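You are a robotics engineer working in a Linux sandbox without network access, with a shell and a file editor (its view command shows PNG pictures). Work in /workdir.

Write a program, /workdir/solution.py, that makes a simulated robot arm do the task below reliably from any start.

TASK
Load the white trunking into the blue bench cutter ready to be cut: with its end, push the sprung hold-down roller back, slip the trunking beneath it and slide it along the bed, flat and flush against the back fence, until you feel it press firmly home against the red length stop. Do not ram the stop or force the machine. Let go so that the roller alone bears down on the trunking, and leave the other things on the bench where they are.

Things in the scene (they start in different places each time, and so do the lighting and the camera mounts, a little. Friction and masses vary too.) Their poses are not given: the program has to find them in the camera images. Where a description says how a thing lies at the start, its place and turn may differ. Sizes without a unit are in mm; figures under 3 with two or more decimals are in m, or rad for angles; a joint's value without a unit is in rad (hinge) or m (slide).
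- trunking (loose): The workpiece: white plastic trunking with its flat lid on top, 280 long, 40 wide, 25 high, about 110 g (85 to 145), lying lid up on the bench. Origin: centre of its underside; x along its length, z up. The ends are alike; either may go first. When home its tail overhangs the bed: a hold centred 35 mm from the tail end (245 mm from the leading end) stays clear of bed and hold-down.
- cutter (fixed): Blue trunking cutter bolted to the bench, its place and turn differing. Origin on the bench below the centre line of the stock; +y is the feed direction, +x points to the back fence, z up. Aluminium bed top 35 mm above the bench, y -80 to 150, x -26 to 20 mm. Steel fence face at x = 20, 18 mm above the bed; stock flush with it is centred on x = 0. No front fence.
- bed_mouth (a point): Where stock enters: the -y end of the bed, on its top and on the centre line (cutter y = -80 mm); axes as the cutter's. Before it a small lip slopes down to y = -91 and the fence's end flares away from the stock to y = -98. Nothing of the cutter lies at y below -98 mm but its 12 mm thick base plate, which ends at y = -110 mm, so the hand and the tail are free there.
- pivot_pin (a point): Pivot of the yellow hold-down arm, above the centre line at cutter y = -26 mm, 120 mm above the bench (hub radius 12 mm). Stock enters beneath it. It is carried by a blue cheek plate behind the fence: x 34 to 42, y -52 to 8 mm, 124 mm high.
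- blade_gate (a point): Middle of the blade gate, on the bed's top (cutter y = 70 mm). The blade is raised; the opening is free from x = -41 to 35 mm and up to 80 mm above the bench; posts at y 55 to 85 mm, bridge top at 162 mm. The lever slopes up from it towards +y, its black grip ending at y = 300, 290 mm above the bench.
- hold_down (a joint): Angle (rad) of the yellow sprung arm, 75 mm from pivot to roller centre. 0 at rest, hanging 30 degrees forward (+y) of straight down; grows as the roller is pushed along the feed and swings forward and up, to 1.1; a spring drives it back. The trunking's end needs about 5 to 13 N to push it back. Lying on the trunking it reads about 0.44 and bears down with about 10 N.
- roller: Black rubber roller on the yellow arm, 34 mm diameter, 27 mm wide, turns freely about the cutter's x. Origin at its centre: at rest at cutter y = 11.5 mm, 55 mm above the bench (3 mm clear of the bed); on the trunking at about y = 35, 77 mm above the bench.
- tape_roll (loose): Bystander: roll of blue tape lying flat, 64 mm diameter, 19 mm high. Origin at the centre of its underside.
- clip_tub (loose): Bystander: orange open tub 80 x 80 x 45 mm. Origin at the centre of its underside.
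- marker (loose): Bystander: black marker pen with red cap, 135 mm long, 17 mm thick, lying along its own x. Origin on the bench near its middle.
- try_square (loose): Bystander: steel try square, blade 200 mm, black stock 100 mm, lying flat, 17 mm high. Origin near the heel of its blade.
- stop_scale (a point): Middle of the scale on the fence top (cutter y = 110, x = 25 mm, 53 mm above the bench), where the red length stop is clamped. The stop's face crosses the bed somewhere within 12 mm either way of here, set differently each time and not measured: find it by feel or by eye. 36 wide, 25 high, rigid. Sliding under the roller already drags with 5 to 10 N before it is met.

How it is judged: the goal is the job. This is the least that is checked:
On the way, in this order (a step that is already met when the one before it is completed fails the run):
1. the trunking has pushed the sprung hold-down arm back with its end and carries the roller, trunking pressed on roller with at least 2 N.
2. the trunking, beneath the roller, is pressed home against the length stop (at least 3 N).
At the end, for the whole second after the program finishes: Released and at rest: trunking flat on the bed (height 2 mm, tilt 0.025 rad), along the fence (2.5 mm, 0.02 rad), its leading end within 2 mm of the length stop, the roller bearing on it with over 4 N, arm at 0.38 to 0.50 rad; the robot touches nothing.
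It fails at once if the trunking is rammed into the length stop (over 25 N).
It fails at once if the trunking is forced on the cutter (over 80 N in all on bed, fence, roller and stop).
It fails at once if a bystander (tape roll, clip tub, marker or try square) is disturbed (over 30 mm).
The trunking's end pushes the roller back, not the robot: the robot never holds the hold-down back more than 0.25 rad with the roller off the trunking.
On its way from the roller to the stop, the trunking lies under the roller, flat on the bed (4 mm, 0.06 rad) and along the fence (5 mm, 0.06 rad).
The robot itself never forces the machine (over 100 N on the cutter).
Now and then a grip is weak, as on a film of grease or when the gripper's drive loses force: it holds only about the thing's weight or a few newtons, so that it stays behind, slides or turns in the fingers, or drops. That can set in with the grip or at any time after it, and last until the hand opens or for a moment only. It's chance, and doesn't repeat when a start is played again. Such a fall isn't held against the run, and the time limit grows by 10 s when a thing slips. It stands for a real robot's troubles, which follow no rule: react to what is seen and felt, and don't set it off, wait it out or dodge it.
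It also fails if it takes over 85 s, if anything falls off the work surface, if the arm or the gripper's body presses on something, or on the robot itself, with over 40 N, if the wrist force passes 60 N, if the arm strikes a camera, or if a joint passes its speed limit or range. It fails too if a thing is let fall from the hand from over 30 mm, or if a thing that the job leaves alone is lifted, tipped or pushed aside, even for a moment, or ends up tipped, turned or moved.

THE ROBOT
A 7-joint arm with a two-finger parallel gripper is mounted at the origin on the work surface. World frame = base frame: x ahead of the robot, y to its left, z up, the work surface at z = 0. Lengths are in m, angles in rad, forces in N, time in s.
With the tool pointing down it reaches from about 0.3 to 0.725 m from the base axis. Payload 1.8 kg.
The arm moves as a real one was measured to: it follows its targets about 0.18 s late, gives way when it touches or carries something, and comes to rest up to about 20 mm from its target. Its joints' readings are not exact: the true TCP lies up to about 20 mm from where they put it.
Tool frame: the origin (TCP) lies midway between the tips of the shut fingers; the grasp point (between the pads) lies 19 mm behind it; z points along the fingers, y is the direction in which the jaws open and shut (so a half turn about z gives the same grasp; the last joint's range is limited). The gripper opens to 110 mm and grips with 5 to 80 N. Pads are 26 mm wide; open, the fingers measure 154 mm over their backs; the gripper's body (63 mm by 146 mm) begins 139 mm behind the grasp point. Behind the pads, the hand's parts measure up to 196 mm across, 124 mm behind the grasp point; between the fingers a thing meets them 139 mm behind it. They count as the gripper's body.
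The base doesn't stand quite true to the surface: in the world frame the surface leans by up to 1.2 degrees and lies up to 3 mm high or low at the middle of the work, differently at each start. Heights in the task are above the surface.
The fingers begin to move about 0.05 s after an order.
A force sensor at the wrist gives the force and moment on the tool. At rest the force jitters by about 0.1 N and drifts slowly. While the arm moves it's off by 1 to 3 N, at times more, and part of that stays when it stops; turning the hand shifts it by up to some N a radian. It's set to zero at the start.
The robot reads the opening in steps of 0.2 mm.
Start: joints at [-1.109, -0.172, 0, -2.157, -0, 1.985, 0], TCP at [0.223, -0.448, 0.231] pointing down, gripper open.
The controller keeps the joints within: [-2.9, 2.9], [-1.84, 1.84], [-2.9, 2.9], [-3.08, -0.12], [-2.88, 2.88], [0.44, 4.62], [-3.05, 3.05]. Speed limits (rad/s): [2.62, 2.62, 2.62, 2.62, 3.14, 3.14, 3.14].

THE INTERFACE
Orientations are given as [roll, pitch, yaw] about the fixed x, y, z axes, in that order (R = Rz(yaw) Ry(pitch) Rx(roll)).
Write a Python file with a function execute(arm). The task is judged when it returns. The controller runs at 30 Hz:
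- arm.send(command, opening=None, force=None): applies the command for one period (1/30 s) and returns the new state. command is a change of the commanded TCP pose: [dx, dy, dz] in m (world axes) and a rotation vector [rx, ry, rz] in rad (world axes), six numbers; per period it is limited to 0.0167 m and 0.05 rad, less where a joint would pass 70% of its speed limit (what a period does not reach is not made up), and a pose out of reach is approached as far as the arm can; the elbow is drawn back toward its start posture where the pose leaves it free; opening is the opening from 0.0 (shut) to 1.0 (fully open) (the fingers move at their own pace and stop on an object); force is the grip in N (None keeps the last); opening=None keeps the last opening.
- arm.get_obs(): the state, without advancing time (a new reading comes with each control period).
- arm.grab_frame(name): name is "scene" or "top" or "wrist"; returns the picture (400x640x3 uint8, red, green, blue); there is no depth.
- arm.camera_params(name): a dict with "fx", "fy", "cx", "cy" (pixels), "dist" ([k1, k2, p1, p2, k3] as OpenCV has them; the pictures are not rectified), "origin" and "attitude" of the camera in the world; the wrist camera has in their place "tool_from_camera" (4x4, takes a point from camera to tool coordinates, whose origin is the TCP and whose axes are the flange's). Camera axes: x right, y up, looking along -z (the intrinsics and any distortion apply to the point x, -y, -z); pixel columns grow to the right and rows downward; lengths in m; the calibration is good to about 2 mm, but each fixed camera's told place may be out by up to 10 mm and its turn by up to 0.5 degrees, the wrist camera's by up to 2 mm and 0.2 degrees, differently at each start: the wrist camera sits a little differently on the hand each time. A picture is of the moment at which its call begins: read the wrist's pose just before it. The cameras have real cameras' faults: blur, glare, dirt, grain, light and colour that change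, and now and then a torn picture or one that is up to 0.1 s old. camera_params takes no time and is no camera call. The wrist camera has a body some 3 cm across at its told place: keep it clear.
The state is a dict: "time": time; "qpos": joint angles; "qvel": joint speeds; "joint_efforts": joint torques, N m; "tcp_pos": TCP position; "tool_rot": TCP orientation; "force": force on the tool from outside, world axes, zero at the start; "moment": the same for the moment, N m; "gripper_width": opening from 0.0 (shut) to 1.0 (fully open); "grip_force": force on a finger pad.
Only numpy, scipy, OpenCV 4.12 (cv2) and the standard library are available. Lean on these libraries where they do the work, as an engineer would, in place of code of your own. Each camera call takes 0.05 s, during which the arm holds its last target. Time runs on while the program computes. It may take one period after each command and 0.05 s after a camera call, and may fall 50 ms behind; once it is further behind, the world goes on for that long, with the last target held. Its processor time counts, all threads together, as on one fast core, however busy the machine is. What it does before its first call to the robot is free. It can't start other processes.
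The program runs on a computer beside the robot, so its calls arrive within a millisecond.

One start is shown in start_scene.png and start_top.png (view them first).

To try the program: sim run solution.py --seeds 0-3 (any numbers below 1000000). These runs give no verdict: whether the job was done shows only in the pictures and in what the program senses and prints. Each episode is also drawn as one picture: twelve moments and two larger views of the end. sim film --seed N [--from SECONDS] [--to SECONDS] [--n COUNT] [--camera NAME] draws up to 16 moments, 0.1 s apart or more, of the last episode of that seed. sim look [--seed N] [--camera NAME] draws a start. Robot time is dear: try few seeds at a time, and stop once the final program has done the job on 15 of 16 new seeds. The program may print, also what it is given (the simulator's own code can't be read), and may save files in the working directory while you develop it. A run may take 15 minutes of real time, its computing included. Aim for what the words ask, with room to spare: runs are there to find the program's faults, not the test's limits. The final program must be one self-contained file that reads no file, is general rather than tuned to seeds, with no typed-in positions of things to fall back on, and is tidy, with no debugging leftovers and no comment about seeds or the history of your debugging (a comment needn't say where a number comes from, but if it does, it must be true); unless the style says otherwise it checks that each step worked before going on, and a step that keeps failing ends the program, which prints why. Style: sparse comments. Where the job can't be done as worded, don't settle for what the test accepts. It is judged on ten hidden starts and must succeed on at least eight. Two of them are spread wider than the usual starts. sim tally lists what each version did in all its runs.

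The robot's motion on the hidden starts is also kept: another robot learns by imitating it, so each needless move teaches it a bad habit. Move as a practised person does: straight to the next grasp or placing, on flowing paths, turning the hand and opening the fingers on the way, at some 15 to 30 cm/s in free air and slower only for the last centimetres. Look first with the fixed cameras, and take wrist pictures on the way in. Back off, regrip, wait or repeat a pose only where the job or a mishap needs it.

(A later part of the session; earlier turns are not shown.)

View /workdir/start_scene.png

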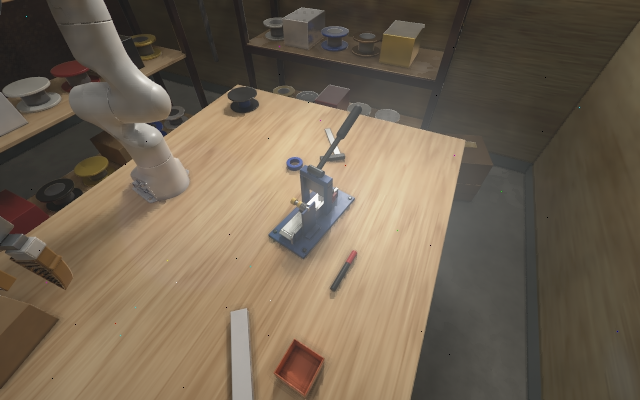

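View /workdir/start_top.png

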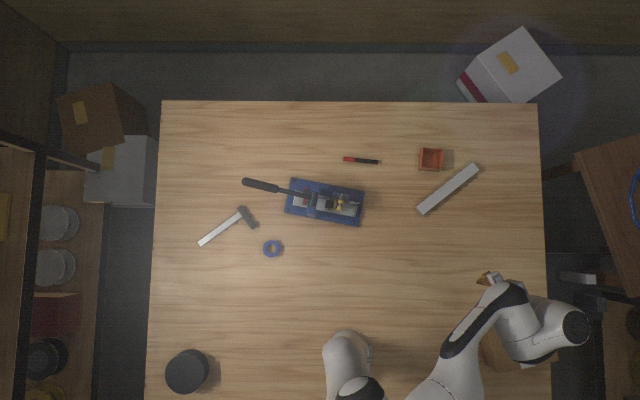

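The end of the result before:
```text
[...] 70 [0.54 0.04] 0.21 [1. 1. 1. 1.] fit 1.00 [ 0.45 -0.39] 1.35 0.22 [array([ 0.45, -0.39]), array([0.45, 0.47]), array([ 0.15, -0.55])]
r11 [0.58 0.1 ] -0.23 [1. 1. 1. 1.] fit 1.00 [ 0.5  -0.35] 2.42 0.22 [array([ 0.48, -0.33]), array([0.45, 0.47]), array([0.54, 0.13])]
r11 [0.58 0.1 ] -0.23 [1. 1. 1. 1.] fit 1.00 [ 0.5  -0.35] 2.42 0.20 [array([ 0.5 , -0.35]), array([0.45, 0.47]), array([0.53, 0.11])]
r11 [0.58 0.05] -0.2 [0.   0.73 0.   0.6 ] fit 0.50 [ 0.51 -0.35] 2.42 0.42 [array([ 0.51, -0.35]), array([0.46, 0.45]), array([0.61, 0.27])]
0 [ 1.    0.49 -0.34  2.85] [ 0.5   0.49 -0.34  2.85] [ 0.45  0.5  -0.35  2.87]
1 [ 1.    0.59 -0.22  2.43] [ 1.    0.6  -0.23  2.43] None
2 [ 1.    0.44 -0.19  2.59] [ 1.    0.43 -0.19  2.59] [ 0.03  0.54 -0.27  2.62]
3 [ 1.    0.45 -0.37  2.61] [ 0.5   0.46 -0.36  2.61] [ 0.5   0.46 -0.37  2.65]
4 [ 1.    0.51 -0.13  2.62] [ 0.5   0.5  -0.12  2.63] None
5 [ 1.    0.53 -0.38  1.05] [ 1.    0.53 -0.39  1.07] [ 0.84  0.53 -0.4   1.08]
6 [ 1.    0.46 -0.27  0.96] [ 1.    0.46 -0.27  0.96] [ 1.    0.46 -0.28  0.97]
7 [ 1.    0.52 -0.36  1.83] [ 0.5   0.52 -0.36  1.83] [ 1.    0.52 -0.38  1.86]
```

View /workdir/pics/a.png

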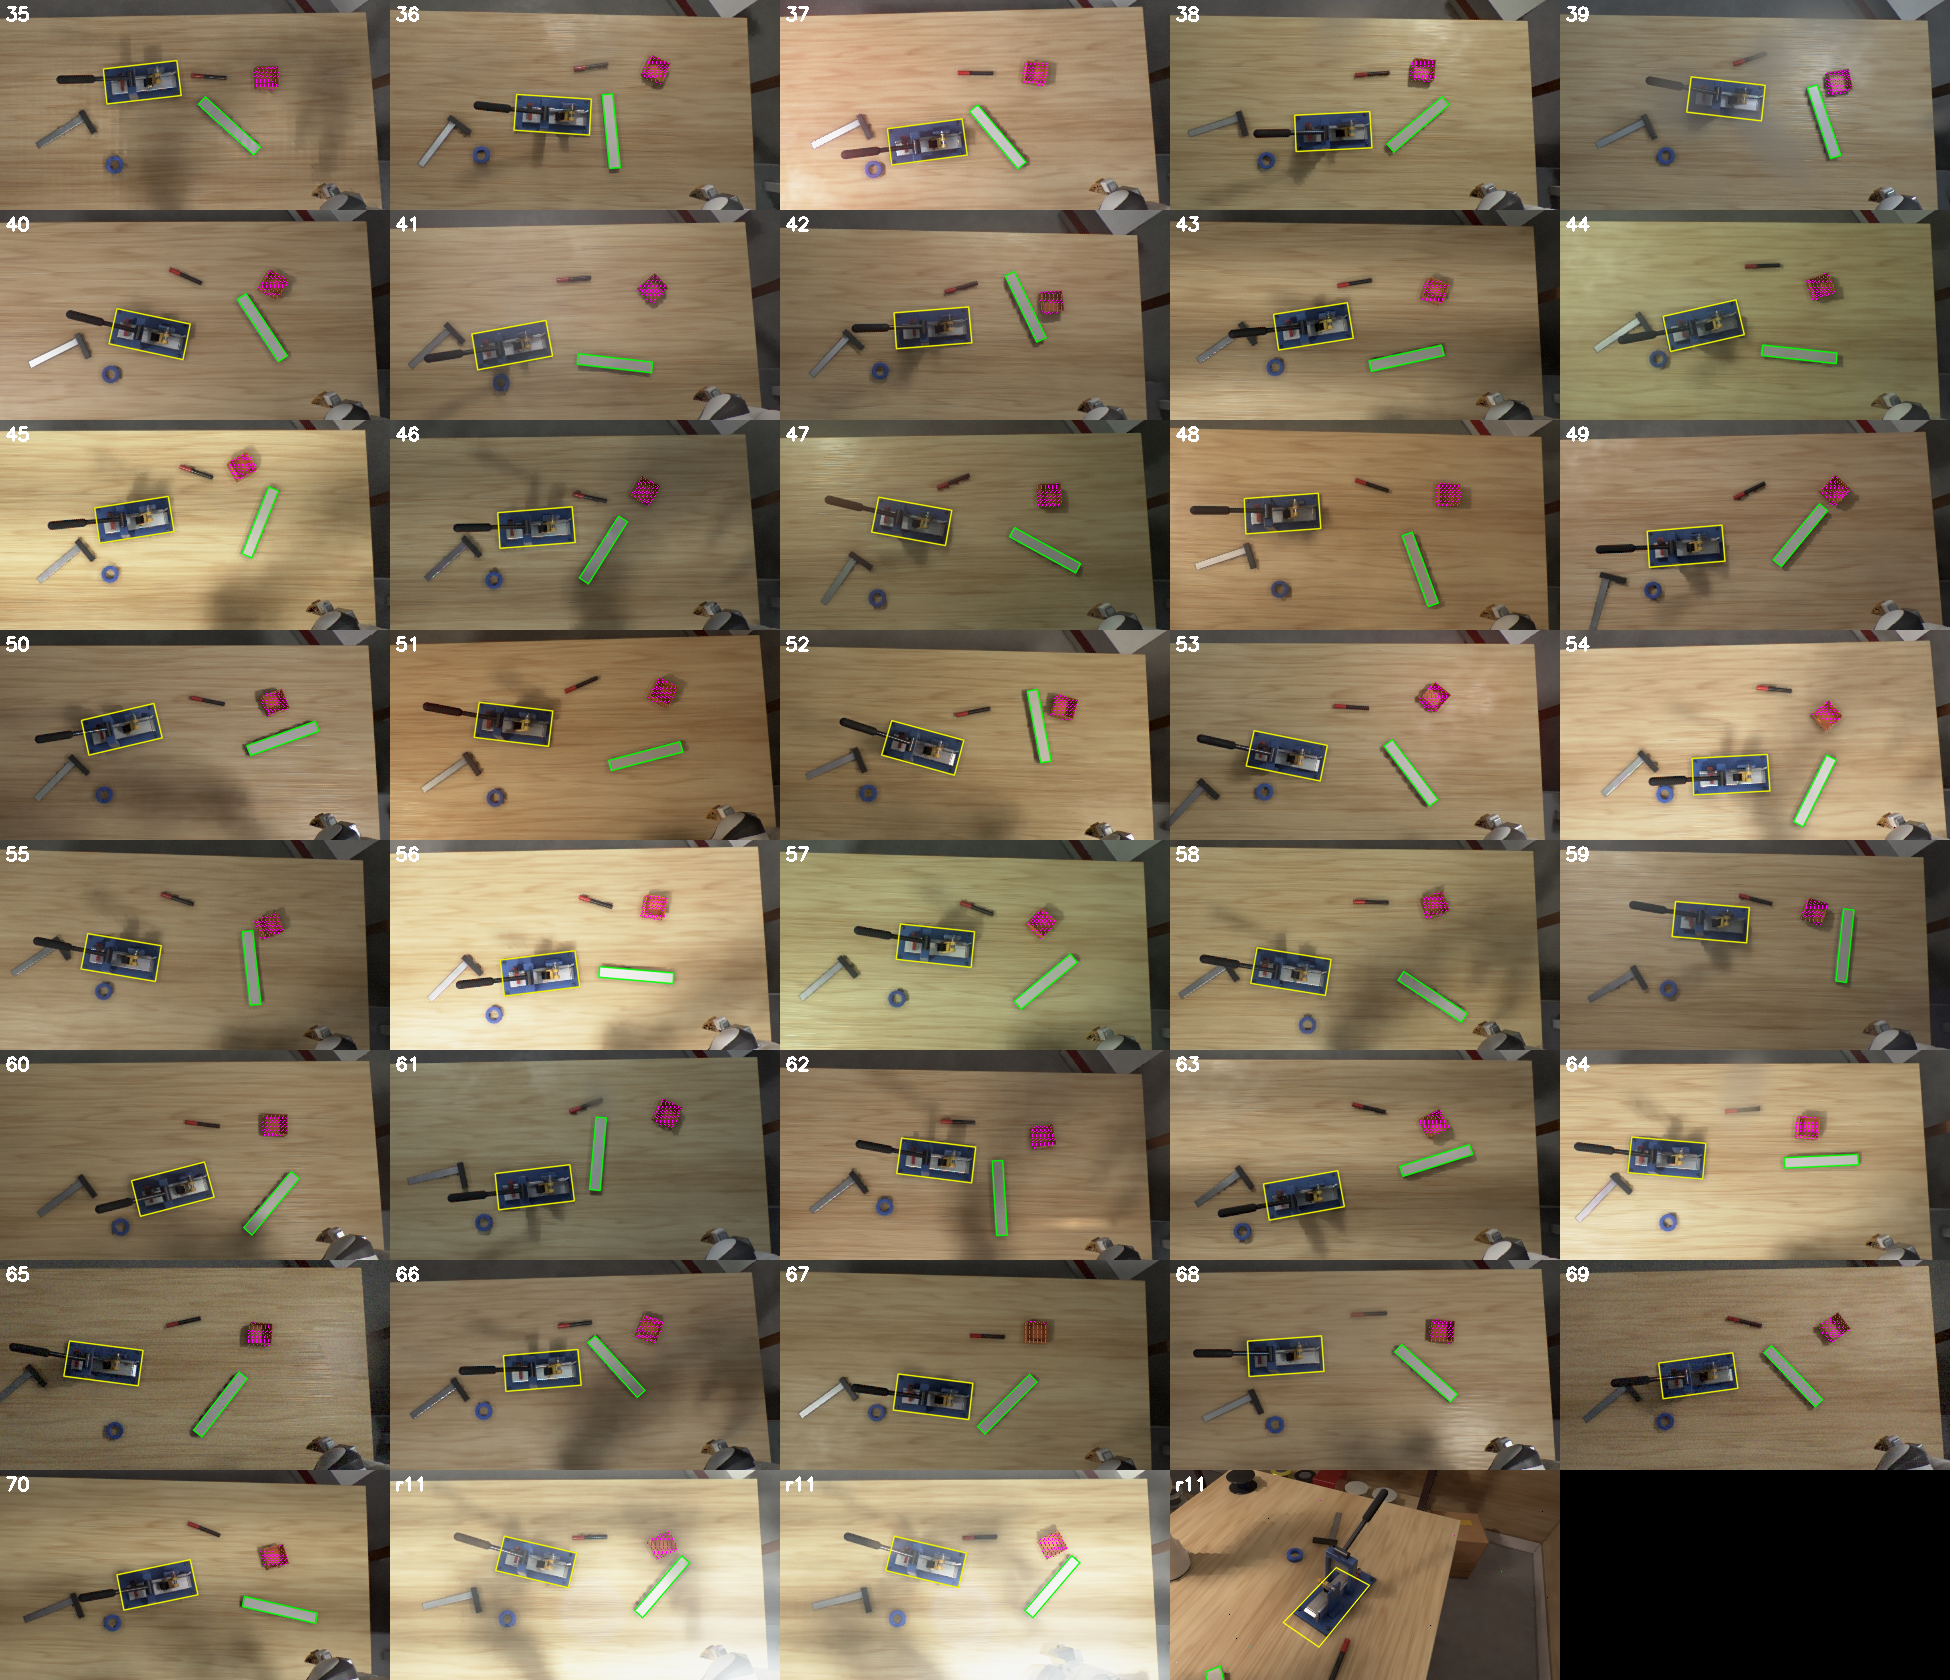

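```bash
cd /workdir && python3 t7.py | tail -36; tail -qn1 inj?.py
```

```text
35 tilt 0.20 head  0.83 dur 2.1 piv -0.11  | q3 0.56 r 0.89 q4 -2.40 -1.00 q6 2.56 q7 -2.01 | q3 0.62 r 0.89 q4 -2.40 -1.00 q6 2.57 q7 -1.98 | tall 0.036 tub 0.026 th 0.002
36 tilt 0.20 head  0.09 dur 2.3 piv  0.06  | q3 0.46 r 0.59 q4 -2.83 -1.84 q6 2.88 q7 -2.24 | q3 0.69 r 0.59 q4 -2.83 -1.84 q6 2.88 q7 -2.17 | tall 0.035 tub 0.152 th 0.124
37 tilt 0.36 head  0.70 dur 2.1 piv -0.02  | q3 0.48 r 0.58 q4 -2.66 -1.89 q6 2.60 q7 -2.46 | q3 0.66 r 0.58 q4 -2.66 -1.89 q6 2.60 q7 -2.41 | tall 0.035 tub 0.183 th 0.128
38 tilt 0.20 head -0.87 dur 3.8 piv  0.06  | q3 0.51 r 0.73 q4 -2.78 -1.88 q6 2.85 q7 -2.36 | q3 0.65 r 0.74 q4 -2.78 -1.88 q6 2.85 q7 -2.29 | tall 0.036 tub 0.064 th 0.064
39 tilt 0.36 head  0.30 dur 1.9 piv -0.11  | q3 0.60 r 0.55 q4 -2.42 -1.52 q6 2.66 q7 -2.16 | q3 0.74 r 0.55 q4 -2.42 -1.52 q6 2.69 q7 -2.10 | tall 0.036 tub 0.049 th 0.049
40 tilt 0.36 head  0.57 dur 1.9 piv -0.11  | q3 0.55 r 0.63 q4 -2.46 -2.13 q6 2.50 q7 -2.28 | q3 0.52 r 0.63 q4 -2.46 -2.13 q6 2.53 q7 -2.27 | tall 0.036 tub 0.067 th 0.067
41 tilt 0.36 head  1.47 dur 1.3 piv -0.11  | q3 0.69 r 0.86 q4 -2.42 -1.93 q6 2.34 q7 -2.48 | q3 0.87 r 0.86 q4 -2.42 -1.94 q6 2.35 q7 -2.44 | tall 0.036 tub 0.164 th 0.164
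42 tilt 0.36 head  0.43 dur 2.0 piv -0.11  | q3 0.71 r 0.52 q4 -2.36 -1.58 q6 2.68 q7 -2.23 | q3 0.81 r 0.52 q4 -2.36 -1.58 q6 2.71 q7 -2.18 | tall 0.035 tub 0.044 th 0.044
43 tilt 0.36 head  1.79 dur 1.3 piv -0.11  | q3 0.70 r 0.96 q4 -2.31 -1.50 q6 2.24 q7 -2.60 | q3 0.83 r 0.96 q4 -2.31 -1.50 q6 2.24 q7 -2.55 | tall 0.036 tub 0.061 th 0.061
44 tilt 0.36 head  1.47 dur 1.8 piv -0.11  | q3 0.70 r 0.88 q4 -2.33 -1.32 q6 2.23 q7 -2.44 | q3 0.80 r 0.88 q4 -2.33 -1.32 q6 2.23 q7 -2.40 | tall 0.036 tub 0.036 th 0.036
45 tilt 0.24 head -0.40 dur 3.3 piv  0.06  | q3 0.68 r 0.58 q4 -2.43 -1.40 q6 2.89 q7 -2.04 | q3 0.74 r 0.58 q4 -2.43 -1.40 q6 2.89 q7 -2.02 | tall 0.036 tub 0.034 th 0.034
46 tilt 0.16 head -0.57 dur 3.4 piv  0.06  | q3 0.60 r 0.67 q4 -2.86 -1.68 q6 2.88 q7 -2.15 | q3 0.74 r 0.68 q4 -2.86 -1.68 q6 2.88 q7 -2.06 | tall 0.036 tub 0.079 th 0.044
47 tilt 0.36 head  1.07 dur 1.7 piv -0.11  | q3 0.73 r 0.79 q4 -2.25 -1.76 q6 2.45 q7 -2.16 | q3 0.84 r 0.79 q4 -2.25 -1.76 q6 2.46 q7 -2.12 | tall 0.036 tub 0.138 th 0.138
48 tilt 0.36 head  0.34 dur 2.3 piv -0.11  | q3 0.61 r 0.54 q4 -2.67 -1.55 q6 2.65 q7 -2.06 | q3 0.80 r 0.54 q4 -2.67 -1.56 q6 2.65 q7 -1.98 | tall 0.036 tub 0.158 th 0.106
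49 tilt 0.20 head -0.70 dur 3.6 piv -0.02  | q3 0.59 r 0.66 q4 -2.66 -2.07 q6 2.86 q7 -2.17 | q3 0.76 r 0.67 q4 -2.66 -2.07 q6 2.86 q7 -2.13 | tall 0.036 tub 0.030 th 0.030
50 tilt 0.36 head -1.22 dur 4.5 piv  0.14  | q3 0.73 r 1.01 q4 -2.83 -1.14 q6 2.94 q7 -2.26 | q3 0.76 r 1.06 q4 -2.83 -1.14 q6 2.94 q7 -2.07 | tall 0.036 tub 0.040 th 0.021
51 tilt 0.36 head  1.83 dur 1.8 piv -0.11  | q3 0.74 r 0.95 q4 -2.20 -1.04 q6 2.41 q7 -2.53 | q3 0.85 r 0.94 q4 -2.20 -1.03 q6 2.42 q7 -2.49 | tall 0.036 tub 0.148 th 0.148
52 tilt 0.36 head  0.16 dur 2.5 piv -0.02  | q3 0.57 r 0.43 q4 -2.47 -2.16 q6 2.80 q7 -2.22 | q3 0.61 r 0.43 q4 -2.47 -2.16 q6 2.82 q7 -2.22 | tall 0.036 tub 0.050 th 0.029
53 tilt 0.36 head  0.64 dur 1.8 piv -0.11  | q3 0.48 r 0.64 q4 -2.57 -2.16 q6 2.52 q7 -2.21 | q3 0.51 r 0.64 q4 -2.57 -2.16 q6 2.54 q7 -2.21 | tall 0.036 tub 0.195 th 0.150
54 tilt 0.12 head -0.48 dur 3.2 piv -0.02  | q3 0.36 r 0.57 q4 -2.94 -2.03 q6 2.84 q7 -2.41 | q3 0.49 r 0.58 q4 -2.94 -2.03 q6 2.84 q7 -2.36 | tall 0.035 tub 0.081 th 0.081
55 tilt 0.28 head  0.09 dur 2.4 piv -0.11  | q3 0.54 r 0.37 q4 -2.62 -2.16 q6 2.82 q7 -2.10 | q3 0.64 r 0.37 q4 -2.62 -2.16 q6 2.83 q7 -2.10 | tall 0.036 tub 0.034 th 0.034
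56 tilt 0.36 head  1.49 dur 1.3 piv -0.11  | q3 0.71 r 0.88 q4 -2.28 -1.69 q6 2.28 q7 -2.39 | q3 0.80 r 0.88 q4 -2.28 -1.69 q6 2.29 q7 -2.34 | tall 0.036 tub 0.180 th 0.180
57 tilt 0.20 head -0.88 dur 3.6 piv  0.14  | q3 0.44 r 0.66 q4 -2.86 -1.85 q6 2.91 q7 -2.16 | q3 0.71 r 0.67 q4 -2.86 -1.86 q6 2.91 q7 -2.08 | tall 0.036 tub 0.069 th 0.069
58 tilt 0.36 head  0.99 dur 1.9 piv -0.11  | q3 0.54 r 0.81 q4 -2.59 -2.08 q6 2.47 q7 -2.33 | q3 0.47 r 0.81 q4 -2.59 -2.08 q6 2.47 q7 -2.29 | tall 0.036 tub 0.244 th 0.052
59 tilt 0.36 head -0.13 dur 3.0 piv  0.14  | q3 0.66 r 0.56 q4 -2.33 -1.34 q6 2.88 q7 -1.99 | q3 0.71 r 0.56 q4 -2.33 -1.34 q6 2.90 q7 -1.96 | tall 0.036 tub 0.001 th 0.001
60 tilt 0.16 head -0.71 dur 3.8 piv -0.02  | q3 0.55 r 0.56 q4 -2.80 -1.64 q6 2.89 q7 -2.43 | q3 0.71 r 0.56 q4 -2.80 -1.64 q6 2.89 q7 -2.36 | tall 0.036 tub 0.077 th 0.077
61 tilt 0.20 head -0.10 dur 2.8 piv  0.06  | q3 0.53 r 0.67 q4 -2.63 -2.02 q6 2.90 q7 -2.31 | q3 0.64 r 0.67 q4 -2.63 -2.02 q6 2.90 q7 -2.28 | tall 0.036 tub 0.196 th 0.077
62 tilt 0.12 head  0.05 dur 2.3 piv  0.06  | q3 0.42 r 0.58 q4 -2.96 -1.99 q6 2.81 q7 -2.10 | q3 0.66 r 0.59 q4 -2.96 -1.99 q6 2.81 q7 -2.05 | tall 0.036 tub 0.109 th 0.109
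63 tilt 0.12 head  1.88 dur 1.7 piv -0.11  | q3 0.68 r 0.80 q4 -2.53 -0.96 q6 2.47 q7 -2.46 | q3 0.62 r 0.80 q4 -2.53 -0.96 q6 2.47 q7 -2.44 | tall 0.036 tub 0.091 th 0.091
64 tilt 0.28 head  1.62 dur 2.1 piv -0.11  | q3 0.79 r 0.83 q4 -2.26 -0.97 q6 2.50 q7 -2.31 | q3 0.87 r 0.82 q4 -2.26 -0.97 q6 2.50 q7 -2.28 | tall 0.036 tub 0.084 th 0.084
65 tilt 0.12 head -0.67 dur 3.2 piv -0.11  | q3 0.57 r 0.53 q4 -2.95 -2.16 q6 2.83 q7 -1.75 | q3 0.75 r 0.54 q4 -2.95 -2.16 q6 2.83 q7 -1.73 | tall 0.035 tub 0.101 th 0.064
66 tilt 0.36 head  0.73 dur 2.0 piv -0.02  | q3 0.66 r 0.61 q4 -2.43 -1.45 q6 2.56 q7 -2.22 | q3 0.79 r 0.61 q4 -2.43 -1.45 q6 2.60 q7 -2.16 | tall 0.035 tub 0.092 th 0.057
67 tilt 0.16 head -0.79 dur 3.4 piv -0.02  | q3 0.58 r 0.65 q4 -2.94 -2.16 q6 2.87 q7 -2.26 | q3 0.55 r 0.67 q4 -2.94 -2.16 q6 2.88 q7 -2.25 | tall 0.035 tub 0.101 th 0.101
68 tilt 0.36 head  0.83 dur 2.0 piv -0.11  | q3 0.74 r 0.69 q4 -2.28 -1.59 q6 2.36 q7 -1.98 | q3 0.82 r 0.69 q4 -2.28 -1.59 q6 2.38 q7 -1.93 | tall 0.036 tub 0.101 th 0.101
69 tilt 0.36 head  0.75 dur 1.6 piv -0.11  | q3 0.69 r 0.64 q4 -2.43 -1.58 q6 2.52 q7 -2.22 | q3 0.85 r 0.64 q4 -2.43 -1.58 q6 2.55 q7 -2.15 | tall 0.036 tub 0.139 th 0.090
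70 tilt 0.36 head  1.35 dur 2.1 piv -0.11  | q3 0.70 r 0.88 q4 -2.19 -1.15 q6 2.20 q7 -2.36 | q3 0.76 r 0.88 q4 -2.19 -1.15 q6 2.20 q7 -2.31 | tall 0.036 tub 0.011 th 0.011
_W.update(when=lambda j,ph: ph=='carry' and j.lead()[2]>.03, w=39.85)
_W.update(when=lambda j,ph: ph=='feed' and j.lead()[1]>0.0, w=39.85)
_W.update(when=lambda j,ph: ph=='feed' and j.lead()[1]>0.06, w=39.85)
_W.update(when=lambda j,ph: ph=='seat', w=39.85)
```

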